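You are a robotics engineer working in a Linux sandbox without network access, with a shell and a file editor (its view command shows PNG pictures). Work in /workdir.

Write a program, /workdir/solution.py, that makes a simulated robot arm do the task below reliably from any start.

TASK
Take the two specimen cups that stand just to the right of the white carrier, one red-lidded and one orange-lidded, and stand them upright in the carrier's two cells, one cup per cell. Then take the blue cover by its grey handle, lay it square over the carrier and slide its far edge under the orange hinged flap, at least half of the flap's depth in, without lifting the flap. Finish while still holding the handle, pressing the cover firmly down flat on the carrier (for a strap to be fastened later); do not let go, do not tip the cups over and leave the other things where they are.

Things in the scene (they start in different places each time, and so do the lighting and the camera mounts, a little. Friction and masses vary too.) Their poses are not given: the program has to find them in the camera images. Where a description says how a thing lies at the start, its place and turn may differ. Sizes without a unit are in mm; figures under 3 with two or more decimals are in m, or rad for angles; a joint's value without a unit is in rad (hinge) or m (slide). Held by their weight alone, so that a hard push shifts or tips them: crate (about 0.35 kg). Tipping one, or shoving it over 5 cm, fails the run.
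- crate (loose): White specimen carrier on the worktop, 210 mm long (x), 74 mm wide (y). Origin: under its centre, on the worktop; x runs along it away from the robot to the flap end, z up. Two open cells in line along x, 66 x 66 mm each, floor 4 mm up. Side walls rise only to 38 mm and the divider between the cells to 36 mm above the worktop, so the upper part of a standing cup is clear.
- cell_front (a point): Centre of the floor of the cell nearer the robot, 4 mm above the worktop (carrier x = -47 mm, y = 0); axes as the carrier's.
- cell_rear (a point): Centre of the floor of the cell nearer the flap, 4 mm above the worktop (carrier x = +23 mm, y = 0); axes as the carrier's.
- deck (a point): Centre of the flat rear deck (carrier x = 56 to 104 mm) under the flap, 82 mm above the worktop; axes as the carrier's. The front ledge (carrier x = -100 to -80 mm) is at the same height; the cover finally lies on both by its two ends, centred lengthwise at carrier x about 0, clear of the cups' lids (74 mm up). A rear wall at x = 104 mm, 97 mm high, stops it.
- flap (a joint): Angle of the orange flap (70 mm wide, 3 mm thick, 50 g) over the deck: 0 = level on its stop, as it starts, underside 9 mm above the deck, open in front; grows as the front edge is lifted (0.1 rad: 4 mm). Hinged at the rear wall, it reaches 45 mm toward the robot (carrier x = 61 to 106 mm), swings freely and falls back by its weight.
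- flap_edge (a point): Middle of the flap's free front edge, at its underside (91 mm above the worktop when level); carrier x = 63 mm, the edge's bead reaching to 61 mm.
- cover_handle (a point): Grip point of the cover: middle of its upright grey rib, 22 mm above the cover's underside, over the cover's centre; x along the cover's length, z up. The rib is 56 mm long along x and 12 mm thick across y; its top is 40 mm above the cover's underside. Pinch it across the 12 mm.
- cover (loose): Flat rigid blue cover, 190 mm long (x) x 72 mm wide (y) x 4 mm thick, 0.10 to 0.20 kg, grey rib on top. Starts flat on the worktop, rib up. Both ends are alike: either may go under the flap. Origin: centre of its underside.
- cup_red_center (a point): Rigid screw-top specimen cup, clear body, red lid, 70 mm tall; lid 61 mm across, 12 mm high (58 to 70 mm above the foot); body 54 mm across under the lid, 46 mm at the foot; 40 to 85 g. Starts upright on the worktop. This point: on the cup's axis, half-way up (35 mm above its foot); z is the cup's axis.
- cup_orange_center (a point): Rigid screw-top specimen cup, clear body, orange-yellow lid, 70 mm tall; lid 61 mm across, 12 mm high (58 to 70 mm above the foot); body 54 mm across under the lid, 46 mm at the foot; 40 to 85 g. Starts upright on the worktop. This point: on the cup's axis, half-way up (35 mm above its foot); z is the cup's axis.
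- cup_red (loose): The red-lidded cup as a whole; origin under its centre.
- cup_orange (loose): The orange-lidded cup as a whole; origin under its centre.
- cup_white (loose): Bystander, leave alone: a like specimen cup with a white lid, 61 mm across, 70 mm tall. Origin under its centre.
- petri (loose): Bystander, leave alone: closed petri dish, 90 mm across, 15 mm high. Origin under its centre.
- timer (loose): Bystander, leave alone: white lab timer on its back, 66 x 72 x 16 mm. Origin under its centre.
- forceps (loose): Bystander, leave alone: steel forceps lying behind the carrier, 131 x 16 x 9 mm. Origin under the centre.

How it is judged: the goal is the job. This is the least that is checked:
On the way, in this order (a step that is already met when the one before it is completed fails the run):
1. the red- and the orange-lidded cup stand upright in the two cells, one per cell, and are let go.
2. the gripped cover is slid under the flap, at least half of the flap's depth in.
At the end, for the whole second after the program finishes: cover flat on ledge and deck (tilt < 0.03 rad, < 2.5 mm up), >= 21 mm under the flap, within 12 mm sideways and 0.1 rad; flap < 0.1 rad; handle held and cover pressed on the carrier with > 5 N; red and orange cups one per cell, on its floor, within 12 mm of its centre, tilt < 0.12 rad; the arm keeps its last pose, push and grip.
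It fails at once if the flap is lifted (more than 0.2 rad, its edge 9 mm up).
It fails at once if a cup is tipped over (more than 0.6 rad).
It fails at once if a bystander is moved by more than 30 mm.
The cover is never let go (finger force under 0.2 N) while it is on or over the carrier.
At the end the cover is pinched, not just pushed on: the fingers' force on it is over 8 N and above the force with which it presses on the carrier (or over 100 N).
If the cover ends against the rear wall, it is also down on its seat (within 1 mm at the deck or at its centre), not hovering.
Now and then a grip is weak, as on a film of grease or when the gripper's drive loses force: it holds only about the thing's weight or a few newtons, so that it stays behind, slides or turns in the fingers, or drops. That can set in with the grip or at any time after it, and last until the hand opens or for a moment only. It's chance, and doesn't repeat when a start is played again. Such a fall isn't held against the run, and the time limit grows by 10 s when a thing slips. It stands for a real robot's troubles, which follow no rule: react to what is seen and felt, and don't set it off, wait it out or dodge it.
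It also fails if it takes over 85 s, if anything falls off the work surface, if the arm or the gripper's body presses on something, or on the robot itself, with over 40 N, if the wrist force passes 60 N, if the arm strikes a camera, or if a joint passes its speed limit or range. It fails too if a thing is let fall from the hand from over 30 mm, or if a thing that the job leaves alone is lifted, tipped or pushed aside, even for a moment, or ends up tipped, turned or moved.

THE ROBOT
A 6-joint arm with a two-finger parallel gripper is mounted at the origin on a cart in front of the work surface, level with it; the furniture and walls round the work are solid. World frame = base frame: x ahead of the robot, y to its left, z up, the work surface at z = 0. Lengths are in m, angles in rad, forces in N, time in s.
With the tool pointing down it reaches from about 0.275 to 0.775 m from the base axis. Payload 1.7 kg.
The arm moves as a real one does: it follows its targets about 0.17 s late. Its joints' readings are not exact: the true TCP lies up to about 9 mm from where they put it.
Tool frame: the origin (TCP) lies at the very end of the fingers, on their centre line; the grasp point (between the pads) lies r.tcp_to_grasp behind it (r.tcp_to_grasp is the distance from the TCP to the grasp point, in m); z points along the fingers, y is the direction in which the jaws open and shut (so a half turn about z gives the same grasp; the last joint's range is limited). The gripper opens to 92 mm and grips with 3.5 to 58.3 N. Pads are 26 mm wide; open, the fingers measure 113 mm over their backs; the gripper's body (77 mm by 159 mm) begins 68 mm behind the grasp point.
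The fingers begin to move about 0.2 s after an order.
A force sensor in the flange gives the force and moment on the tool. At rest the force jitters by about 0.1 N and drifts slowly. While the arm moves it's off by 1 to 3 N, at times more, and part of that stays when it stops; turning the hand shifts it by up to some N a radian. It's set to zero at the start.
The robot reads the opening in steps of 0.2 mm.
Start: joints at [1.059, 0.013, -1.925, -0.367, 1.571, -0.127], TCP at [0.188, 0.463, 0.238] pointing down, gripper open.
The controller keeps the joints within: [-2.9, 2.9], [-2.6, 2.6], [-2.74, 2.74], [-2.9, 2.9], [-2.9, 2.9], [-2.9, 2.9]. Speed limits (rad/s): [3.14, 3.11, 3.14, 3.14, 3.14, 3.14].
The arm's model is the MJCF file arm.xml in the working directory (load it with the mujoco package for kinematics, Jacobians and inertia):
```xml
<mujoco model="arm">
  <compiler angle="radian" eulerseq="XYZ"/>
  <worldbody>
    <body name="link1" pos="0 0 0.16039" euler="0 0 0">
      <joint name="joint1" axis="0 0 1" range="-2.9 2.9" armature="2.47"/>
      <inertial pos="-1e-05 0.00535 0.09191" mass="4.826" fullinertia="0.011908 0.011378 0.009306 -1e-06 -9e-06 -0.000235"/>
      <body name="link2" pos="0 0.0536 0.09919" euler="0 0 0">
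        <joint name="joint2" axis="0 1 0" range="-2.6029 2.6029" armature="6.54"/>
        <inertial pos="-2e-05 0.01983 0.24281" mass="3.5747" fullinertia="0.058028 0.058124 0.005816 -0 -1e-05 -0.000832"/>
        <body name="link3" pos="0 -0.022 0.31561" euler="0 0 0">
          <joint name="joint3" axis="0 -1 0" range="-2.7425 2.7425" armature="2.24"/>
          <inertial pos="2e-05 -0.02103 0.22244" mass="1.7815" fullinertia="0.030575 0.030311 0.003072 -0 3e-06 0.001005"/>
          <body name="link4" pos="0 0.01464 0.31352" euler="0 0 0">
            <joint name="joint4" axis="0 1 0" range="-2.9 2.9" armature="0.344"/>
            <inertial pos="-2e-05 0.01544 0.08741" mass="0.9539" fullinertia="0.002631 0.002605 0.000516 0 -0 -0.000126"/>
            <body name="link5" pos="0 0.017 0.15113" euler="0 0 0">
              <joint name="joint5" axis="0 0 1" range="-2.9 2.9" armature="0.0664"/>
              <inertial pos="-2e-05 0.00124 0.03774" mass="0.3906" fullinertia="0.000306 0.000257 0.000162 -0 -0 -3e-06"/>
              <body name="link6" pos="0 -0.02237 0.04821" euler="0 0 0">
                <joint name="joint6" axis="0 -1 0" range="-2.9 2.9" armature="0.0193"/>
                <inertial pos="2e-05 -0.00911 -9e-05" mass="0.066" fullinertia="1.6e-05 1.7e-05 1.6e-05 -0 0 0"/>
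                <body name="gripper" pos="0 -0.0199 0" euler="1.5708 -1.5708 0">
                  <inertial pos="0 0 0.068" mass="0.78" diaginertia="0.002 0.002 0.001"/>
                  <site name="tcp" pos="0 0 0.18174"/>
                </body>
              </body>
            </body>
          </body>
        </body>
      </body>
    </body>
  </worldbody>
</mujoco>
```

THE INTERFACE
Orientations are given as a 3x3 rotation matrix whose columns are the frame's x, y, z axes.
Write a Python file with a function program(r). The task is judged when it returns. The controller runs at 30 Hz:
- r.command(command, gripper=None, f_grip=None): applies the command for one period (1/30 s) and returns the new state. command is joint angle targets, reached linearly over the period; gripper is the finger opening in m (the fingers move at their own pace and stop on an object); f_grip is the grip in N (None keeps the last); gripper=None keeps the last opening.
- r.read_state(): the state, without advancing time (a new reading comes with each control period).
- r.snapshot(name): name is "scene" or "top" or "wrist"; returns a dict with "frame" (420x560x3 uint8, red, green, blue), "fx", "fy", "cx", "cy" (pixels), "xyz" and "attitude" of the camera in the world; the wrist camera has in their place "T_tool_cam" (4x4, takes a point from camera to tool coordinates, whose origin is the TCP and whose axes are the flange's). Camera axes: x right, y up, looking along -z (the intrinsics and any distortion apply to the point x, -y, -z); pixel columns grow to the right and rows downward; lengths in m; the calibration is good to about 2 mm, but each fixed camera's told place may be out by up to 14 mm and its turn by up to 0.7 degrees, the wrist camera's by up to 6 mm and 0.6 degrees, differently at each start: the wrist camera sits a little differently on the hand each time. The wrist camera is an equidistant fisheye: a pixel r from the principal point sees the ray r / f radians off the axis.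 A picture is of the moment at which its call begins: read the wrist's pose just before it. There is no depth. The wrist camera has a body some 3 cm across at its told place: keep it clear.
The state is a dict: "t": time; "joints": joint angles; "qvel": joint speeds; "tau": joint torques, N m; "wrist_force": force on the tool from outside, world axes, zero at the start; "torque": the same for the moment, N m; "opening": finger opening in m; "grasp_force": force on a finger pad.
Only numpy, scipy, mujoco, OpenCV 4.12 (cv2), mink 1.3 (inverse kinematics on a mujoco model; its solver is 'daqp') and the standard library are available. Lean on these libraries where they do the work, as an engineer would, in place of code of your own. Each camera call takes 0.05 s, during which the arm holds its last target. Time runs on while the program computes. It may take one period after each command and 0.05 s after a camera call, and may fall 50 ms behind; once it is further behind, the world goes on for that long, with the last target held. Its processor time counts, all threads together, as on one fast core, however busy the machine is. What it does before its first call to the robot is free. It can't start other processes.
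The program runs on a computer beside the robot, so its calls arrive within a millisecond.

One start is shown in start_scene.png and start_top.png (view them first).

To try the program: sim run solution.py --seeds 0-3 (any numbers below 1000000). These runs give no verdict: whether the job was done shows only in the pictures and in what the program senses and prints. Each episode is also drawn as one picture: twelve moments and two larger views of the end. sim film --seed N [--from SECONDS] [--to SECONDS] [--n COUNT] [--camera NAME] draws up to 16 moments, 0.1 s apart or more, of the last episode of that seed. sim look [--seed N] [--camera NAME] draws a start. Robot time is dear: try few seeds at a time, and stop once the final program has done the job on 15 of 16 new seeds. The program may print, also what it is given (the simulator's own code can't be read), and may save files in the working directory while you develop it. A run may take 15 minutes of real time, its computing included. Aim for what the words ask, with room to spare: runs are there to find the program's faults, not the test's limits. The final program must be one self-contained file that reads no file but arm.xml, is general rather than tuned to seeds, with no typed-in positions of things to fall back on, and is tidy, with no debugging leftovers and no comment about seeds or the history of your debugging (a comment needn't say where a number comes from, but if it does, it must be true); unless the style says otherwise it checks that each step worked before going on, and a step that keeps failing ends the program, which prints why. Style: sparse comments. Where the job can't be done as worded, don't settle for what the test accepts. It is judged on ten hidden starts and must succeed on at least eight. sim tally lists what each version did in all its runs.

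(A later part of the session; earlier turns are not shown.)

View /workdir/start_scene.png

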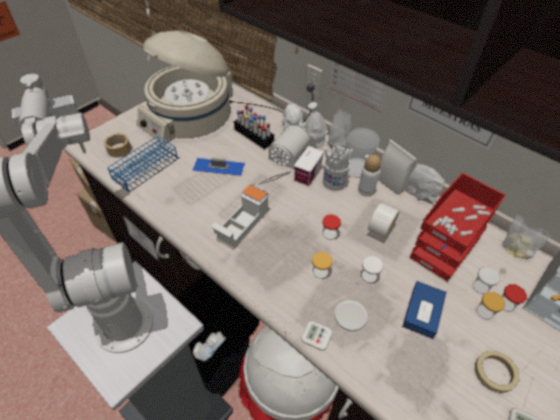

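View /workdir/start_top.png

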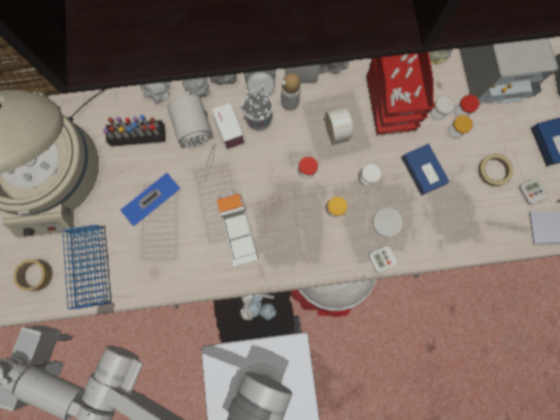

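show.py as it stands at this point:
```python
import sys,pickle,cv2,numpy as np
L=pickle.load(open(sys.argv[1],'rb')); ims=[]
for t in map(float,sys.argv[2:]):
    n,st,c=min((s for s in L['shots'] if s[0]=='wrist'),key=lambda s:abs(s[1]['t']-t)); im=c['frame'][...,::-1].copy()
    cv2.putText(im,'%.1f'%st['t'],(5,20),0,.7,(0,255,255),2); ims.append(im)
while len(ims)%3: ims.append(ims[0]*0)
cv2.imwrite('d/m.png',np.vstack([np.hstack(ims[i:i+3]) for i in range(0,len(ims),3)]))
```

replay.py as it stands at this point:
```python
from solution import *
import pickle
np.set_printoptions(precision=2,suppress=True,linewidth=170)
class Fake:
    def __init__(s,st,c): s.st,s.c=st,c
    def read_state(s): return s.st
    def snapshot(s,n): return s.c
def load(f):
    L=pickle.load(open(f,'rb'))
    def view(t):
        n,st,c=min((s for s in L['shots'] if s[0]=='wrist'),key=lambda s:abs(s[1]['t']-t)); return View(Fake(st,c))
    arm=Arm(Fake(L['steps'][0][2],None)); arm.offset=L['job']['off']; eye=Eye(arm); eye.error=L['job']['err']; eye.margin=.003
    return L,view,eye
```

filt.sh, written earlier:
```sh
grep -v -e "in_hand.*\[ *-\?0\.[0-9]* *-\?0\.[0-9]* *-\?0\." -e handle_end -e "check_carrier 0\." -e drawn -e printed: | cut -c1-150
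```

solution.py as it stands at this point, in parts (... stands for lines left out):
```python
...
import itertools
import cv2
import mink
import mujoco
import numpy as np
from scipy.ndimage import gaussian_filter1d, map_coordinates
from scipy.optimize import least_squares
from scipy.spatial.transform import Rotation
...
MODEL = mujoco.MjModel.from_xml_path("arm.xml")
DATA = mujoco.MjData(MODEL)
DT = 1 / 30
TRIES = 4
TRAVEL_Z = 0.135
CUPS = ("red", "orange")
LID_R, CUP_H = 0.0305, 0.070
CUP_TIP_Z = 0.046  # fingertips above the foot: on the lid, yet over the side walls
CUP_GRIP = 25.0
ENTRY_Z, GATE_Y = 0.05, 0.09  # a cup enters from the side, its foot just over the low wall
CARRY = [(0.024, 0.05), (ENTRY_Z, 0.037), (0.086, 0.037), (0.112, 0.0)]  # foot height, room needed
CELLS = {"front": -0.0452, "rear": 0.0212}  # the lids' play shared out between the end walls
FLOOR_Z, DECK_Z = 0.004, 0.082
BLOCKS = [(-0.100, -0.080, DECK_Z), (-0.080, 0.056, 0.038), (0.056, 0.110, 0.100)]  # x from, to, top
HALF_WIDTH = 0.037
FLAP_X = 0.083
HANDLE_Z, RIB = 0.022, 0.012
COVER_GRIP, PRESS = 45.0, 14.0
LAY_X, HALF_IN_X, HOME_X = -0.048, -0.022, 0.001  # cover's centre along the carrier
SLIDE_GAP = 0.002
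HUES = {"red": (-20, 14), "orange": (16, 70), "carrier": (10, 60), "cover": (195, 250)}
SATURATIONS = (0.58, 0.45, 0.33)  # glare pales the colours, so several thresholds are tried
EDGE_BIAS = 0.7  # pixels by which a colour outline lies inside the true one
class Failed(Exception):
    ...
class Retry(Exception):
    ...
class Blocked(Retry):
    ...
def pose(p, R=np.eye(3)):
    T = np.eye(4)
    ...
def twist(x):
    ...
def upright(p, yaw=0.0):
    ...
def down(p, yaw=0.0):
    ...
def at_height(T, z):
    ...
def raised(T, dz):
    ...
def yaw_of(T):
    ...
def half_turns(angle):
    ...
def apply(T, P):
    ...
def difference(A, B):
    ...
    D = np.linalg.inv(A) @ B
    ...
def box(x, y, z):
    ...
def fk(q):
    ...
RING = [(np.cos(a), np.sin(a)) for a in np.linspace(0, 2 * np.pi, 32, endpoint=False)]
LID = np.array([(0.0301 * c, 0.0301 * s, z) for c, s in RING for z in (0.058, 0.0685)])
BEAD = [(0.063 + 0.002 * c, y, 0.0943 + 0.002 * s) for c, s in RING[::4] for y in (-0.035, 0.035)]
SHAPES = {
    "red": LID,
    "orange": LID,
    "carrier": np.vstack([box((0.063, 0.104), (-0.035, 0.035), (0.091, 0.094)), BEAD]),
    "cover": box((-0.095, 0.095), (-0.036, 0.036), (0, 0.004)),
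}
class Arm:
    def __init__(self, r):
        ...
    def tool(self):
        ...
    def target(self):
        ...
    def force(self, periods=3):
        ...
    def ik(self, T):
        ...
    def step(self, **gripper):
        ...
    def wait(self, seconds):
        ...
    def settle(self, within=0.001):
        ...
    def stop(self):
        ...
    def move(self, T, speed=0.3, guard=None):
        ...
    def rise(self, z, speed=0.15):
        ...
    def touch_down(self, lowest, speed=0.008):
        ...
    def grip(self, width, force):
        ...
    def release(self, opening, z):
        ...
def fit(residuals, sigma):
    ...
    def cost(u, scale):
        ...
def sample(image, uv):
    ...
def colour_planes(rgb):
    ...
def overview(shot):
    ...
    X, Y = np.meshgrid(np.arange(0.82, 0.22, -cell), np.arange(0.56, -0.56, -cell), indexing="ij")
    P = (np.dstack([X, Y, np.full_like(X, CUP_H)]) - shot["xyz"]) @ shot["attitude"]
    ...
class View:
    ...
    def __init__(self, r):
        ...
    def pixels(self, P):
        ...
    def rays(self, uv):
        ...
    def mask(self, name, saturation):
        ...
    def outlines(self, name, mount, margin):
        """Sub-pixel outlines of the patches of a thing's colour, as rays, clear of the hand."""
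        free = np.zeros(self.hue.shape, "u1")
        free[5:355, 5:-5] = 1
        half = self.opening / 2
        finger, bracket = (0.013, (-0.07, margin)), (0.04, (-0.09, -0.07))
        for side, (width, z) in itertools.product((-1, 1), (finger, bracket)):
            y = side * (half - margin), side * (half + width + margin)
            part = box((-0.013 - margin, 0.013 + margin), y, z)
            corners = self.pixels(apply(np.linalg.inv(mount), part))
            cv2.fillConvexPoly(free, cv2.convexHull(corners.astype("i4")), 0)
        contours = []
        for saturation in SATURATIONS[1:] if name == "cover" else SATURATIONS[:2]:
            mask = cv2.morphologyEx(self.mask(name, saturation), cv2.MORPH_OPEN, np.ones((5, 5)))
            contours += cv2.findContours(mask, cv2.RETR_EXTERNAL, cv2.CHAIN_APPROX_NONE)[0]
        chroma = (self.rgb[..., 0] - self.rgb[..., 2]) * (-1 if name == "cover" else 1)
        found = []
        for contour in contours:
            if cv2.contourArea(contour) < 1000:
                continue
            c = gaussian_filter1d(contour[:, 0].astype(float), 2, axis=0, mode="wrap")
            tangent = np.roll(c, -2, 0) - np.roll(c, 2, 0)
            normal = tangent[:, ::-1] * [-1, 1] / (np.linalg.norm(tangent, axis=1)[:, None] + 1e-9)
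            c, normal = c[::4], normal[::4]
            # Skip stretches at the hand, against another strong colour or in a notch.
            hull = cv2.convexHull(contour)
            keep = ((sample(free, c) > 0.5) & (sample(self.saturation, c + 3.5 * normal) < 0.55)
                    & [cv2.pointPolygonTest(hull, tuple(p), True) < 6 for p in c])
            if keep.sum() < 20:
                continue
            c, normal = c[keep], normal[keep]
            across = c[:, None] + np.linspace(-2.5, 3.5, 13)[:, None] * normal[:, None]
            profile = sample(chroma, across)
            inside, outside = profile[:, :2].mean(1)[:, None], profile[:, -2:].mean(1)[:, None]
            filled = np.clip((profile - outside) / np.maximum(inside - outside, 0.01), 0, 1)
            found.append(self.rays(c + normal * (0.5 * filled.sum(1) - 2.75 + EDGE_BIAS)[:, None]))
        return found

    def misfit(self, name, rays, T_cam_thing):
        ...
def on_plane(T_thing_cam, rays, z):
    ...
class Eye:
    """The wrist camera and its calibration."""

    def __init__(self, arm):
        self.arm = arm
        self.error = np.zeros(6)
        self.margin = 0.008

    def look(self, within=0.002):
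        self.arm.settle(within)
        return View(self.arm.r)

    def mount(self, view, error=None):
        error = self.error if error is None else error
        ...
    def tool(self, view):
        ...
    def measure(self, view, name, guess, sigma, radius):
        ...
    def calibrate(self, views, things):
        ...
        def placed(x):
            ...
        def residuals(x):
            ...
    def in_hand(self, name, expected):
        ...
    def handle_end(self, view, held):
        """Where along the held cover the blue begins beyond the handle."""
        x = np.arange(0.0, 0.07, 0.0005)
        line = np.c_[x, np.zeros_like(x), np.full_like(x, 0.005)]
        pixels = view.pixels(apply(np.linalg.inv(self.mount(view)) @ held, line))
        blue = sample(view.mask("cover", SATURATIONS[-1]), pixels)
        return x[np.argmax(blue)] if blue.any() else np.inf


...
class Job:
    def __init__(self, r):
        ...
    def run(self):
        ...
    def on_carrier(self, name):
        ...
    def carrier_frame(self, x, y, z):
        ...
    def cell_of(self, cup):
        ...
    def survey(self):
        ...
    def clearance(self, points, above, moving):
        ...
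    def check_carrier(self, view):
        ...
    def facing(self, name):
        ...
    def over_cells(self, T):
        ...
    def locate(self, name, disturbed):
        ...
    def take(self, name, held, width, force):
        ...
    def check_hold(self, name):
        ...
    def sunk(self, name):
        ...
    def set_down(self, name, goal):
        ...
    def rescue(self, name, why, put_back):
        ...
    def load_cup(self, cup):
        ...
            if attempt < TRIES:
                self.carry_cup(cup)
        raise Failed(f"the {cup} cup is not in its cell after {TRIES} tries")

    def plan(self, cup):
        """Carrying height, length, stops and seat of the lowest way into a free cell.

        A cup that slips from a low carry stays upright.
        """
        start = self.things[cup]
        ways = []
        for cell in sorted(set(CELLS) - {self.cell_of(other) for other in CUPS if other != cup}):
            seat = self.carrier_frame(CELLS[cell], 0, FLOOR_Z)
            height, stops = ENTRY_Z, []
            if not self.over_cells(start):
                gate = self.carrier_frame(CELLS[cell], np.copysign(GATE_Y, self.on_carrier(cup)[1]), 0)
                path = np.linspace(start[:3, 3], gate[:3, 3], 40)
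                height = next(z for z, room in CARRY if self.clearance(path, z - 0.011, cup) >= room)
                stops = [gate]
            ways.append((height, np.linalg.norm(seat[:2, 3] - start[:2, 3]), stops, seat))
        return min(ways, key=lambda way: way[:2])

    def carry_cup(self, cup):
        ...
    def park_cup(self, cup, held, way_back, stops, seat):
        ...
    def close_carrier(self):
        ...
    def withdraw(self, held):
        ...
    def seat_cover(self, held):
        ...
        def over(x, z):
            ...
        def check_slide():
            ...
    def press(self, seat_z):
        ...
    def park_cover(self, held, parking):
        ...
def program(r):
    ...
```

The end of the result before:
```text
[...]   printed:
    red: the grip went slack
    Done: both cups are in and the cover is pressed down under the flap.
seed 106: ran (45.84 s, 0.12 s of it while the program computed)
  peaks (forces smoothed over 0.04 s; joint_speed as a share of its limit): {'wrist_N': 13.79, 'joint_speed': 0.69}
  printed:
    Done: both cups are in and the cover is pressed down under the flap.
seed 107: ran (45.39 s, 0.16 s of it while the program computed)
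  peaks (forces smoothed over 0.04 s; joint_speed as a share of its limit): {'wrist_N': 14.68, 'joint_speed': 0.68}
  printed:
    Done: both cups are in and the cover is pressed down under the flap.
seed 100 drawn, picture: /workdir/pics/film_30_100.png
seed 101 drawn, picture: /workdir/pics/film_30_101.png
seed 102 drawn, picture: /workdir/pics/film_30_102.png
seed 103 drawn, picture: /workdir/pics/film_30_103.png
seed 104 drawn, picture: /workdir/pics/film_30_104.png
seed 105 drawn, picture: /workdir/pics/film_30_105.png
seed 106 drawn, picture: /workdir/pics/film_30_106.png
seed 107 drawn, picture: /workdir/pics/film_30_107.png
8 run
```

```bash
cd /workdir; cat solution.py devtail.py | sed 's/^TRIES = 4/TRIES = 1/' > dev.py; sim run dev.py --seeds 103 > d/log2.txt; tail -22 d/log2.txt; f=$(grep -o 'd/r_.*pkl' d/log2.txt); python3 show.py $f $(grep handle_end d/log2.txt | awk '{print $1}')
```

View /workdir/d/m.png

```text
    26.8 touch_down 2.03 above lowest
    28.3 locate red [21.61  0.04  3.26] z 3.3
    28.3 check_carrier 0.07
    29.3 locate cover [  2.19 168.66   0.54] z 0.5
    31.7 in_hand cover [-0.7   0.14 -1.23 -1.24  1.08 -2.79]
    31.7 handle_end 37.0
    32.4 in_hand cover [-0.   -0.02 -0.07 -1.14 -1.09 -0.14]
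    34.1 in_hand cover [-0.01 -0.03  0.06 -0.92  0.9   0.19]
    35.8 touch_down 4.75 above lowest
    37.4 in_hand cover [-0.   -0.03  0.04 -0.94  0.49  0.23]
    38.4 check_carrier 0.25
    38.4 handle_end 37.0
    39.3 check_carrier 0.26
    39.3 handle_end 37.0
    42.0 press tool-seat -0.06 target-seat -3.03 F [-5.12 -1.48 11.78] grip 45.0
    42.8 check_carrier 0.3
    42.8 handle_end 37.0
    Done: both cups are in and the cover is pressed down under the flap.
    after 1 s F [-5.43 -1.29 11.97] grip 45.0
    d/r_1799215764418.pkl
seed 103 drawn, picture: /workdir/pics/film_31_103.png
1 run
```

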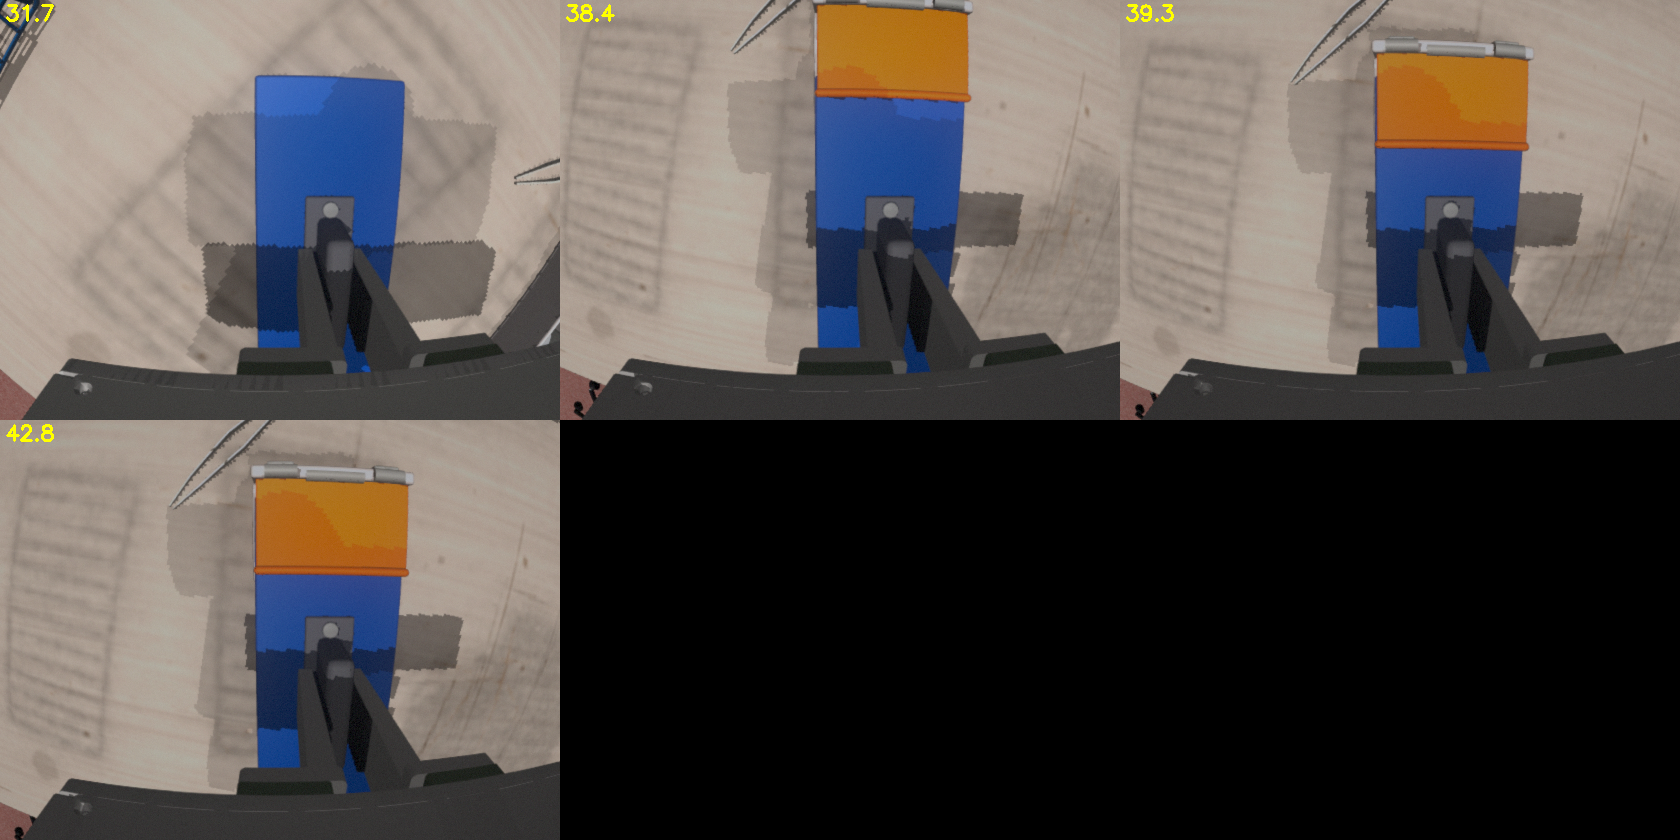

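```bash
cd /workdir; python3 - <<'E'
from replay import *
for f,ts in (('d/r_1799215764418.pkl',(31.7,38.4,39.3,42.8)),):
  L,view,eye=load(f); e=np.linalg.inv(down([0,0,.0105]))
  for t in ts:
    v=view(t); hits=[]
    for y in np.arange(-.002,.0021,.0005):
        x=np.arange(0,.07,.0005); px=v.pixels(apply(np.linalg.inv(eye.mount(v))@e,np.c_[x,0*x+y,0*x+.005])); b=sample(v.mask('cover',.33),px); hits.append(x[np.argmax(b)]*1e3)
    print(t,np.array(hits), 'max sat on rib %.2f'%sample(v.saturation,px)[:65].max())
E
python3 - <<'E'
s=open('solution.py').read()
a=s.index("        x = np.arange(0.0, 0.07, 0.0005)"); b=s.index("# The job\n")
s=s[:a]+'''        x = np.arange(0.02, 0.056, 0.0005)
        strip = box(x, np.linspace(-0.004, 0.004, 9), (0.005,))
        pixels = view.pixels(apply(np.linalg.inv(self.mount(view)) @ held, strip))
        blue = sample(view.mask("cover", SATURATIONS[-1]), pixels).reshape(len(x), -1).mean(1)
        return x[np.argmin(np.cumsum(blue - 0.5))]


'''+s[b:]
open('solution.py','w').write(s)
E
python3 - <<'E'
from replay import *
import glob
e=np.linalg.inv(down([0,0,.0105]))
for f in sorted(glob.glob('d/r_*.pkl')):
    L,view,eye=load(f)
    print(f[-10:],np.array([eye.handle_end(View(Fake(st,c)),e) for n,st,c in L['shots'][1:] if st['grasp_force']>20 and st['opening']<.02])*1e3)
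E
```

```text
31.7 [37.  37.  37.  37.  37.  37.  37.  25.5 37. ] max sat on rib 0.33
38.4 [37.  37.  37.  20.5 37.  37.  37.  20.  26. ] max sat on rib 0.30
39.3 [20.5 37.  37.  37.  37.  37.  37.   6.5 37. ] max sat on rib 0.30
42.8 [37.  24.  20.  37.  37.  37.  37.  37.   1.5] max sat on rib 0.28
170893.pkl [38. 38. 38. 38.]
171222.pkl [37.  37.5 37.5 37.5]
317718.pkl [37.  37.5 37.  37.  37.5 37.5 37.  37.  37. ]
319931.pkl [37. 37. 37. 37. 37. 37. 37. 37. 37.]
332085.pkl [37.5 37.5 37.5 37.5 37.5 37.5 37.5 37.5 37.5]
446568.pkl [37. 37. 37. 37. 37. 37. 37. 37. 37.]
447243.pkl [37.5 37.5 37.5 37.5 37.5 37.5 37.5 37.5 37.5]
447594.pkl [37.5 37.5 37.5 37.5 37.5 37.5 37.5 37.5 37.5]
448043.pkl [37. 37. 37. 37. 37. 37. 37. 37. 37.]
520953.pkl [37.5 37.5 37.5 37.5 37.5 37.5 37.5 37.5 37.5]
529227.pkl [37. 37. 37. 37. 37. 37. 37. 37. 37.]
780201.pkl [37. 37. 37. 37. 37. 37. 37. 37. 37. 37. 37. 37. 37. 37. 37. 37.]
819828.pkl []
897043.pkl [37. 37. 37. 37. 37. 37. 37. 37. 37.]
085562.pkl [37.5 37.5 37.5 37.5 37.5 37.5 37.5 37.5 37.5 37.5 37.5 37.5]
197134.pkl [37.  37.  37.  35.5 35.5 35.5 35.5 35.5 37.  37.  37.  37.  37.  37.  37.5 37.5 37.5]
326949.pkl [37.  37.  37.  37.  37.5 37.  37.5 37.  37.  37.  37.  37.  37.  37.  37.  37.5 37.  37. ]
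764418.pkl [36.5 36.5 36.5 36.5 36.5 36.5 36.5 36.5 36.5]
```

```bash
cd /workdir; cat > t5.py <<'E'
from replay import *
import glob
for f in sorted(glob.glob('d/r_*.pkl')):
    L,view,eye=load(f); C=L['job']['things']['carrier']; J=Job(Fake(L['steps'][0][2],None)); J.eye=eye; o=[]
    for n,st,c in L['shots'][1:]:
        v=View(Fake(st,c)); p=(np.linalg.inv(C)@eye.tool(v))[:3,3]
        if st['opening']<.02 and p[0]>-.03 and abs(p[1])<.01:
            for dx in (0,-.012):
                J.things={'carrier':C@pose([dx,0,0])}; m=J.check_carrier(v); o.append(-1 if m is None else m*1e3)
    print(f[-10:],np.array(o[:6]))
E
python3 t5.py | tail -5
python3 - <<'E'
s=open('solution.py').read()
def rep(a,b):
    global s
    assert s.count(a)==1,a
    s=s.replace(a,b)
rep("""            # Skip stretches at the hand, against another strong colour or in a notch.
            hull = cv2.convexHull(contour)
            keep = ((sample(free, c) > 0.5) & (sample(self.saturation, c + 3.5 * normal) < 0.55)
""","""            # Skip stretches at the hand, against a like colour or in a notch.
            hull, beyond = cv2.convexHull(contour), c + 3.5 * normal
            keep = ((sample(free, c) > 0.5)
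                    & ((sample(self.saturation, beyond) < 0.55) | (sample(chroma, beyond) < 0))
""")
open('solution.py','w').write(s)
E
echo; python3 t5.py
```

```text
897043.pkl [0.22 0.92 0.32 0.66 0.25 0.72]
085562.pkl [0.19 0.57 0.2  0.33 0.2  0.37]
197134.pkl [ 0.45 11.77  0.58 11.63  0.61 11.6 ]
326949.pkl [0.24 0.85 0.18 0.36 0.2  0.77]
764418.pkl [0.25 0.2  0.26 0.89 0.3  1.09]

170893.pkl []
171222.pkl []
317718.pkl [ 0.19 11.91  0.31 11.77  0.32 11.75]
319931.pkl [ 0.29 11.79  0.29 11.8   0.27 11.81]
332085.pkl [ 0.22 11.97  0.24 11.9   0.25 11.9 ]
446568.pkl [ 0.21 11.93  0.3  11.82  0.31 11.8 ]
447243.pkl [ 0.22 11.94  0.28 11.81  0.29 11.8 ]
447594.pkl [ 0.24 11.86  0.29 11.8   0.31 11.76]
448043.pkl [ 0.2  11.96  0.29 11.82  0.29 11.82]
520953.pkl [ 0.28 11.78  0.41 11.68  0.41 11.66]
529227.pkl [ 0.14 11.98  0.32 11.75  0.31 11.75]
780201.pkl [ 0.34 11.81  0.42 11.69  0.34 11.79]
819828.pkl []
897043.pkl [ 0.33 11.74  0.43 11.64  0.41 11.65]
085562.pkl [ 0.2  11.93  0.27 11.82  0.28 11.8 ]
197134.pkl [ 0.46 11.76  0.61 11.59  0.64 11.57]
326949.pkl [ 0.13 11.98  0.24 11.83  0.13 11.97]
764418.pkl [ 0.26 11.93  0.31 11.83  0.33 11.85]
```

```bash
cd /workdir; sed -i 's/def look(self, within=0.002):/def look(self):/; s/self.arm.settle(within)/self.arm.settle(0.002)/; s/A cup that slips from a low carry stays upright\./A cup that slips from a low carry is likelier to stay upright./' solution.py; sim run solution.py --seeds 200-207 | grep -v -e drawn -e printed:
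```

```text
seed 200: ran (44.93 s, 0.21 s of it while the program computed)
  peaks (forces smoothed over 0.04 s; joint_speed as a share of its limit): {'wrist_N': 13.23, 'joint_speed': 0.68}
    Done: both cups are in and the cover is pressed down under the flap.
seed 201: ran (49.76 s, 0.09 s of it while the program computed)
  peaks (forces smoothed over 0.04 s; joint_speed as a share of its limit): {'wrist_N': 12.66, 'joint_speed': 0.68}
    orange: the grip went slack
    Done: both cups are in and the cover is pressed down under the flap.
seed 202: ran (43.7 s, 0.22 s of it while the program computed)
  peaks (forces smoothed over 0.04 s; joint_speed as a share of its limit): {'wrist_N': 12.52, 'joint_speed': 0.68}
    Done: both cups are in and the cover is pressed down under the flap.
seed 203: ran (44.88 s, 0.12 s of it while the program computed)
  peaks (forces smoothed over 0.04 s; joint_speed as a share of its limit): {'wrist_N': 13.27, 'joint_speed': 0.68}
    Done: both cups are in and the cover is pressed down under the flap.
seed 204: ran (52.07 s, 0.15 s of it while the program computed)
  peaks (forces smoothed over 0.04 s; joint_speed as a share of its limit): {'wrist_N': 14.26, 'joint_speed': 0.68}
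    cover: the grip went slack
    Done: both cups are in and the cover is pressed down under the flap.
seed 205: ran (45.71 s, 0.26 s of it while the program computed)
  peaks (forces smoothed over 0.04 s; joint_speed as a share of its limit): {'wrist_N': 13.01, 'joint_speed': 0.68}
    Done: both cups are in and the cover is pressed down under the flap.
seed 206: ran (46.05 s, 0.2 s of it while the program computed)
  peaks (forces smoothed over 0.04 s; joint_speed as a share of its limit): {'wrist_N': 13.0, 'joint_speed': 0.68}
    Done: both cups are in and the cover is pressed down under the flap.
seed 207: ran (44.63 s, 0.23 s of it while the program computed)
  peaks (forces smoothed over 0.04 s; joint_speed as a share of its limit): {'wrist_N': 12.96, 'joint_speed': 0.69}
    Done: both cups are in and the cover is pressed down under the flap.
8 run
```

```bash
cd /workdir; sim run solution.py --seeds 208-215 | grep -v -e drawn -e printed: ; python3 - <<'E'
import cv2,glob,numpy as np
ims=[]
for s in range(200,216):
    im=cv2.imread(sorted(glob.glob(f'pics/film_*_{s}.png'))[-1]); a=im[675:1125,150:520].copy(); cv2.putText(a,str(s),(5,25),0,.8,(0,255,255),2); ims.append(a[40:360])
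cv2.imwrite('d/m.png',np.vstack([np.hstack(ims[i*4:i*4+4]) for i in range(4)]))
E
ls pics/*_204.png
```

View /workdir/d/m.png

```text
seed 208: ran (44.48 s, 0.17 s of it while the program computed)
  peaks (forces smoothed over 0.04 s; joint_speed as a share of its limit): {'wrist_N': 12.61, 'joint_speed': 0.68}
    Done: both cups are in and the cover is pressed down under the flap.
seed 209: ran (52.39 s, 0.09 s of it while the program computed)
  peaks (forces smoothed over 0.04 s; joint_speed as a share of its limit): {'wrist_N': 13.34, 'joint_speed': 0.68}
    orange: the grip went slack
    Done: both cups are in and the cover is pressed down under the flap.
seed 210: ran (44.3 s, 0.22 s of it while the program computed)
  peaks (forces smoothed over 0.04 s; joint_speed as a share of its limit): {'wrist_N': 13.21, 'joint_speed': 0.68}
    Done: both cups are in and the cover is pressed down under the flap.
seed 211: ran (49.73 s, 0.15 s of it while the program computed)
  peaks (forces smoothed over 0.04 s; joint_speed as a share of its limit): {'wrist_N': 13.19, 'joint_speed': 0.68}
    cover: the grip went slack
    Done: both cups are in and the cover is pressed down under the flap.
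seed 212: ran (46.35 s, 0.13 s of it while the program computed)
  peaks (forces smoothed over 0.04 s; joint_speed as a share of its limit): {'wrist_N': 13.44, 'joint_speed': 0.69}
    Done: both cups are in and the cover is pressed down under the flap.
seed 213: ran (54.02 s, 0.17 s of it while the program computed)
  peaks (forces smoothed over 0.04 s; joint_speed as a share of its limit): {'wrist_N': 12.9, 'joint_speed': 0.69}
    orange: the grip went slack
    orange: the grip went slack
    Done: both cups are in and the cover is pressed down under the flap.
seed 214: ran (44.78 s, 0.2 s of it while the program computed)
  peaks (forces smoothed over 0.04 s; joint_speed as a share of its limit): {'wrist_N': 13.21, 'joint_speed': 0.68}
    Done: both cups are in and the cover is pressed down under the flap.
seed 215: ran (50.51 s, 0.14 s of it while the program computed)
  peaks (forces smoothed over 0.04 s; joint_speed as a share of its limit): {'wrist_N': 12.88, 'joint_speed': 0.68}
    red: the grip went slack
    orange: the grip went slack
    Done: both cups are in and the cover is pressed down under the flap.
8 run
pics/film_39_204.png
```

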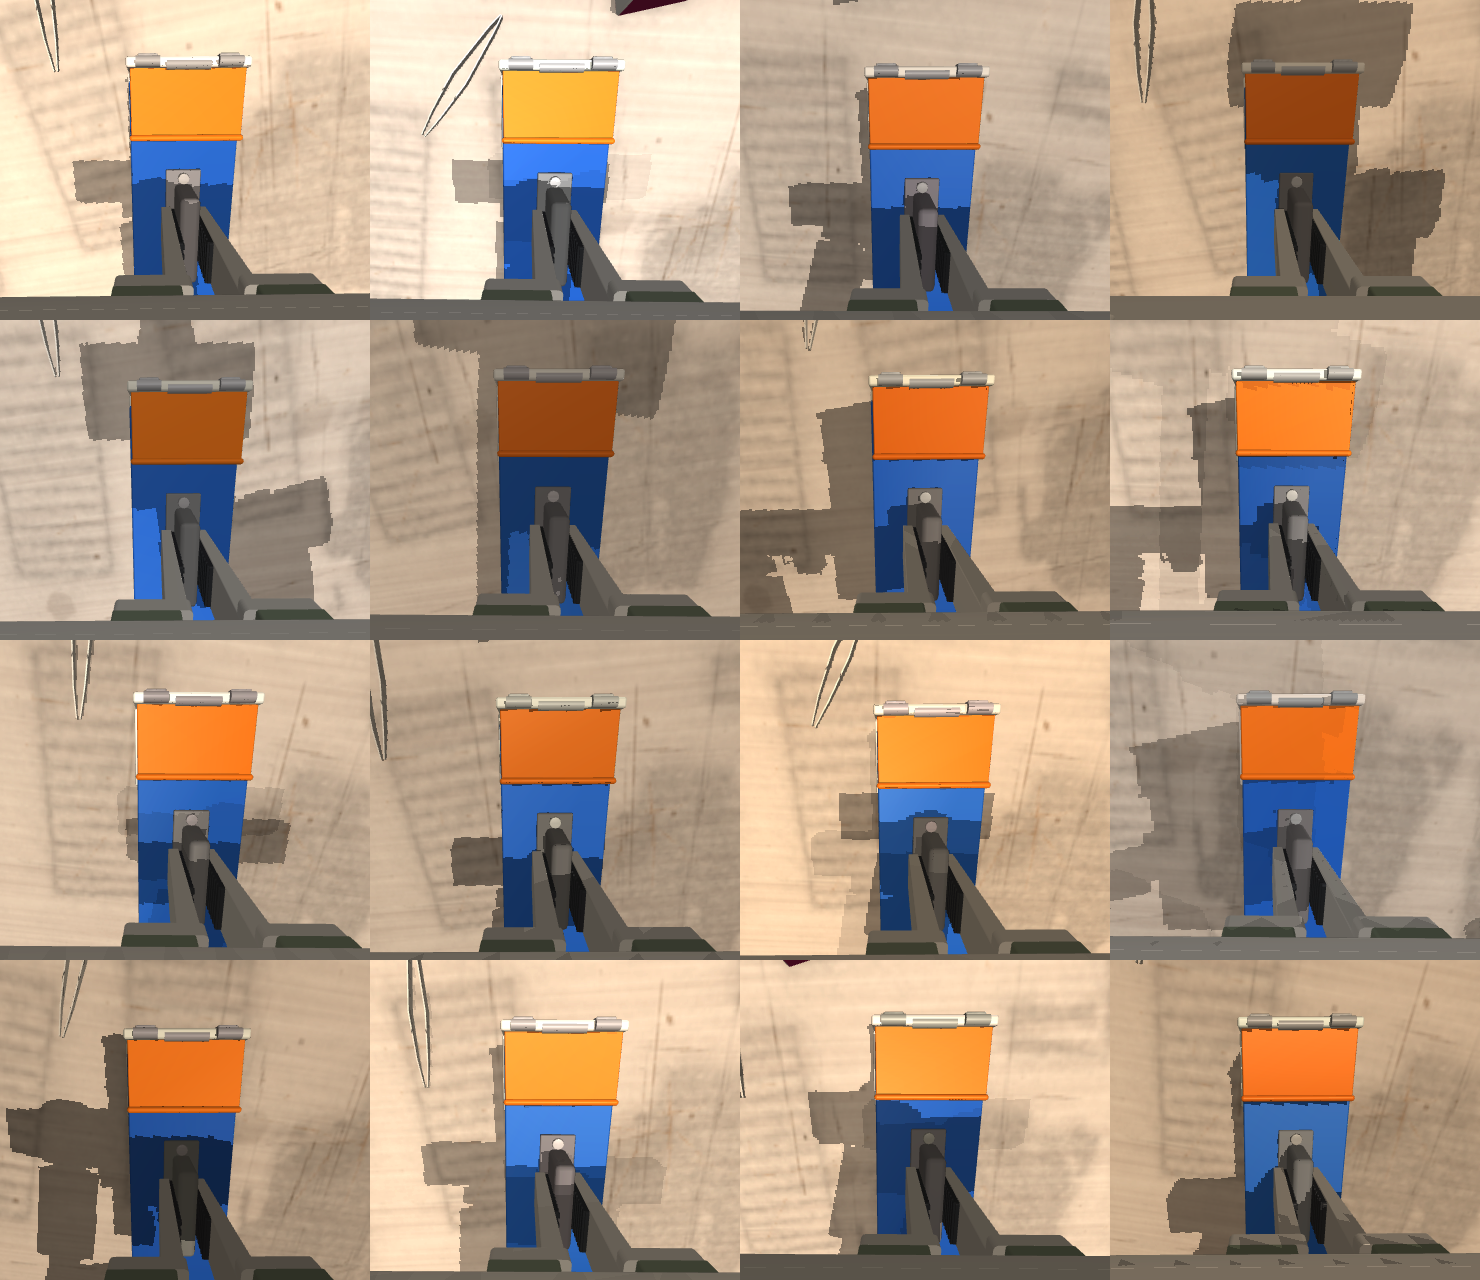

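```bash
cd /workdir; python3 - <<'E'
import cv2,glob,numpy as np
ims=[]
for s in range(200,216):
    im=cv2.imread(sorted(glob.glob(f'pics/film_*_{s}.png'))[-1]); a=im[:225,:300]; b=im[450:675,900:1200]
    d=cv2.absdiff(a,b).max(2)>35; o=a.copy(); o[d]=(o[d]*.4+np.array([0,255,0])*.6)
    ims.append(cv2.resize(o[60:210,70:250],None,fx=2.2,fy=2.2))
cv2.imwrite('d/m.png',np.vstack([np.hstack(ims[i*4:i*4+4]) for i in range(4)]))
E
sim tally | tail -30; mkdir -p dev; mv base.py vis.py probe*.py t?.py f?.py fault.py dev.py devtail.py drop.py replay.py show.py tr.py filt.sh dev/; grep -n "#" solution.py; ls
```

View /workdir/d/m.png

```text
versions 1-2: 5 runs
version 3, dev.py: 2 runs, on seeds 0-1; peak wrist force 7 N, highest fall 0 mm, largest shift of a thing to be left alone 0 mm
version 4, dev.py: 3 runs, on seeds 2-4; peak wrist force 14 N, highest fall 0 mm, largest shift of a thing to be left alone 0 mm
version 5, dev.py: 6 runs, on seeds 5-10; peak wrist force 14 N, highest fall 0 mm, largest shift of a thing to be left alone 0 mm
version 6, fa.py: 1 runs, on seeds 11; peak wrist force 14 N, highest fall 0 mm, largest shift of a thing to be left alone 0 mm
version 7, fb.py: 1 runs, on seeds 12; peak wrist force 3 N, highest fall 24 mm, largest shift of a thing to be left alone 0 mm
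version 8, fc.py: 1 runs, on seeds 13; peak wrist force 14 N, highest fall 21 mm, largest shift of a thing to be left alone 0 mm
version 9, fa.py: 1 runs, on seeds 7; peak wrist force 13 N, highest fall 76 mm, largest shift of a thing to be left alone 0 mm
version 10, fb.py: 1 runs, on seeds 14; peak wrist force 13 N, highest fall 17 mm, largest shift of a thing to be left alone 0 mm
version 11, fc.py: 1 runs, on seeds 15; peak wrist force 14 N, highest fall 4 mm, largest shift of a thing to be left alone 0 mm
version 12, solution.py: 8 runs, on seeds 100-107; peak wrist force 15 N, highest fall 0 mm, largest shift of a thing to be left alone 0 mm
version 13, dev.py: 1 runs, on seeds 103; peak wrist force 14 N, highest fall 0 mm, largest shift of a thing to be left alone 0 mm
version 14, solution.py as it stands: 16 runs, on seeds 200-215; peak wrist force 14 N, highest fall 0 mm, largest shift of a thing to be left alone 0 mm
25:CUP_TIP_Z = 0.046  # fingertips above the foot: on the lid, yet over the side walls
27:ENTRY_Z, GATE_Y = 0.05, 0.09  # a cup enters from the side, its foot just over the low wall
28:CARRY = [(0.024, 0.05), (ENTRY_Z, 0.037), (0.086, 0.037), (0.112, 0.0)]  # foot height, room needed
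29:CELLS = {"front": -0.0452, "rear": 0.0212}  # the lids' play shared out between the end walls
31:BLOCKS = [(-0.100, -0.080, DECK_Z), (-0.080, 0.056, 0.038), (0.056, 0.110, 0.100)]  # x from, to, top
37:LAY_X, HALF_IN_X, HOME_X = -0.048, -0.022, 0.001  # cover's centre along the carrier
41:SATURATIONS = (0.58, 0.45, 0.33)  # glare pales the colours, so several thresholds are tried
42:EDGE_BIAS = 0.7  # pixels by which a colour outline lies inside the true one
57:# Geometry
113:# The coloured part of each thing, as the corners of a convex body in the thing's frame.
125:# Motion
134:        self.watch = None  # least opening and pad force while something is held
246:# Vision
366:            # Skip stretches at the hand, against a like colour or in a notch.
428:            if name == "carrier":  # the hinge hides the flap's rear edge
490:# The job
499:        self.taken = None  # the held thing's pose in the hand, as seen when it was gripped
645:    # Cups
719:    # Cover
786:        # The joints stick after a contact: free them before coming near the flap.
arm.xml
d
dev
pics
solution.py
start_scene.png
start_top.png
mv: cannot stat 'tr.py': No such file or directory
```

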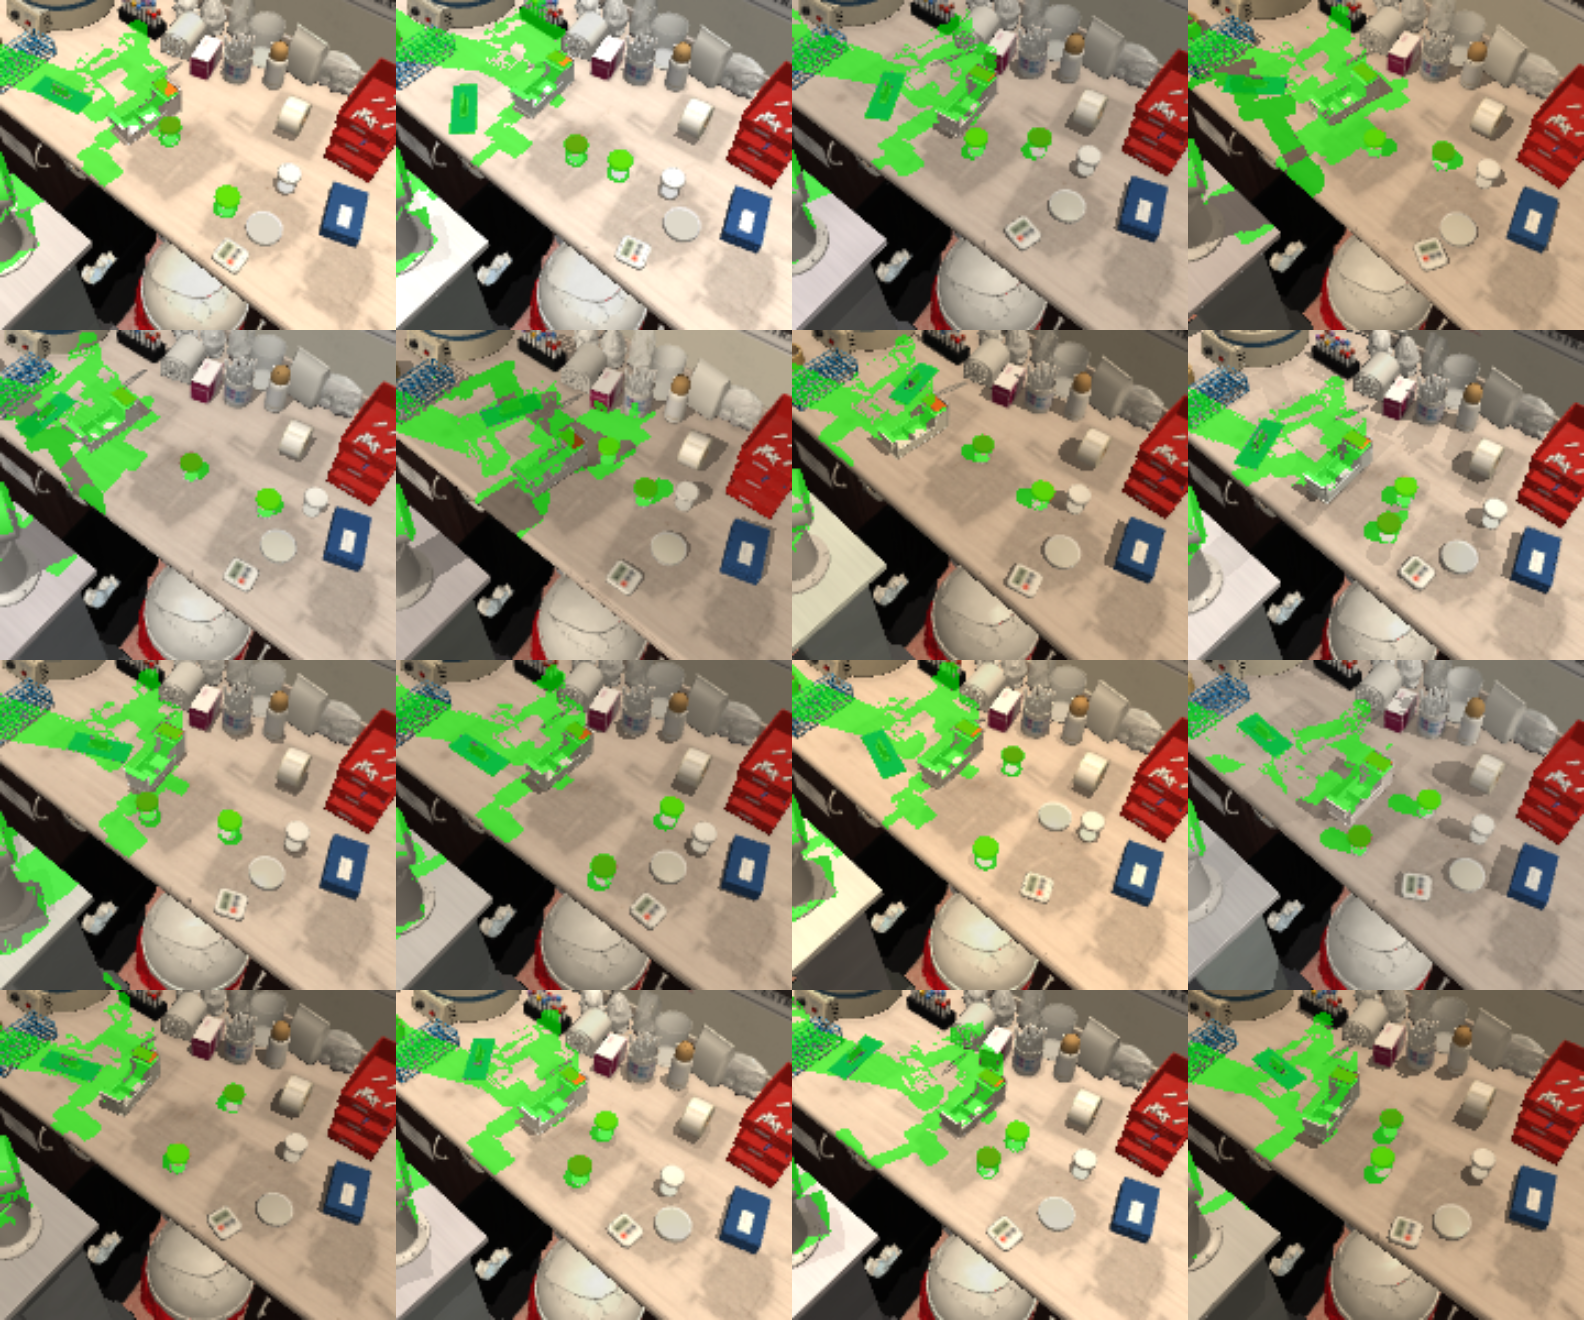

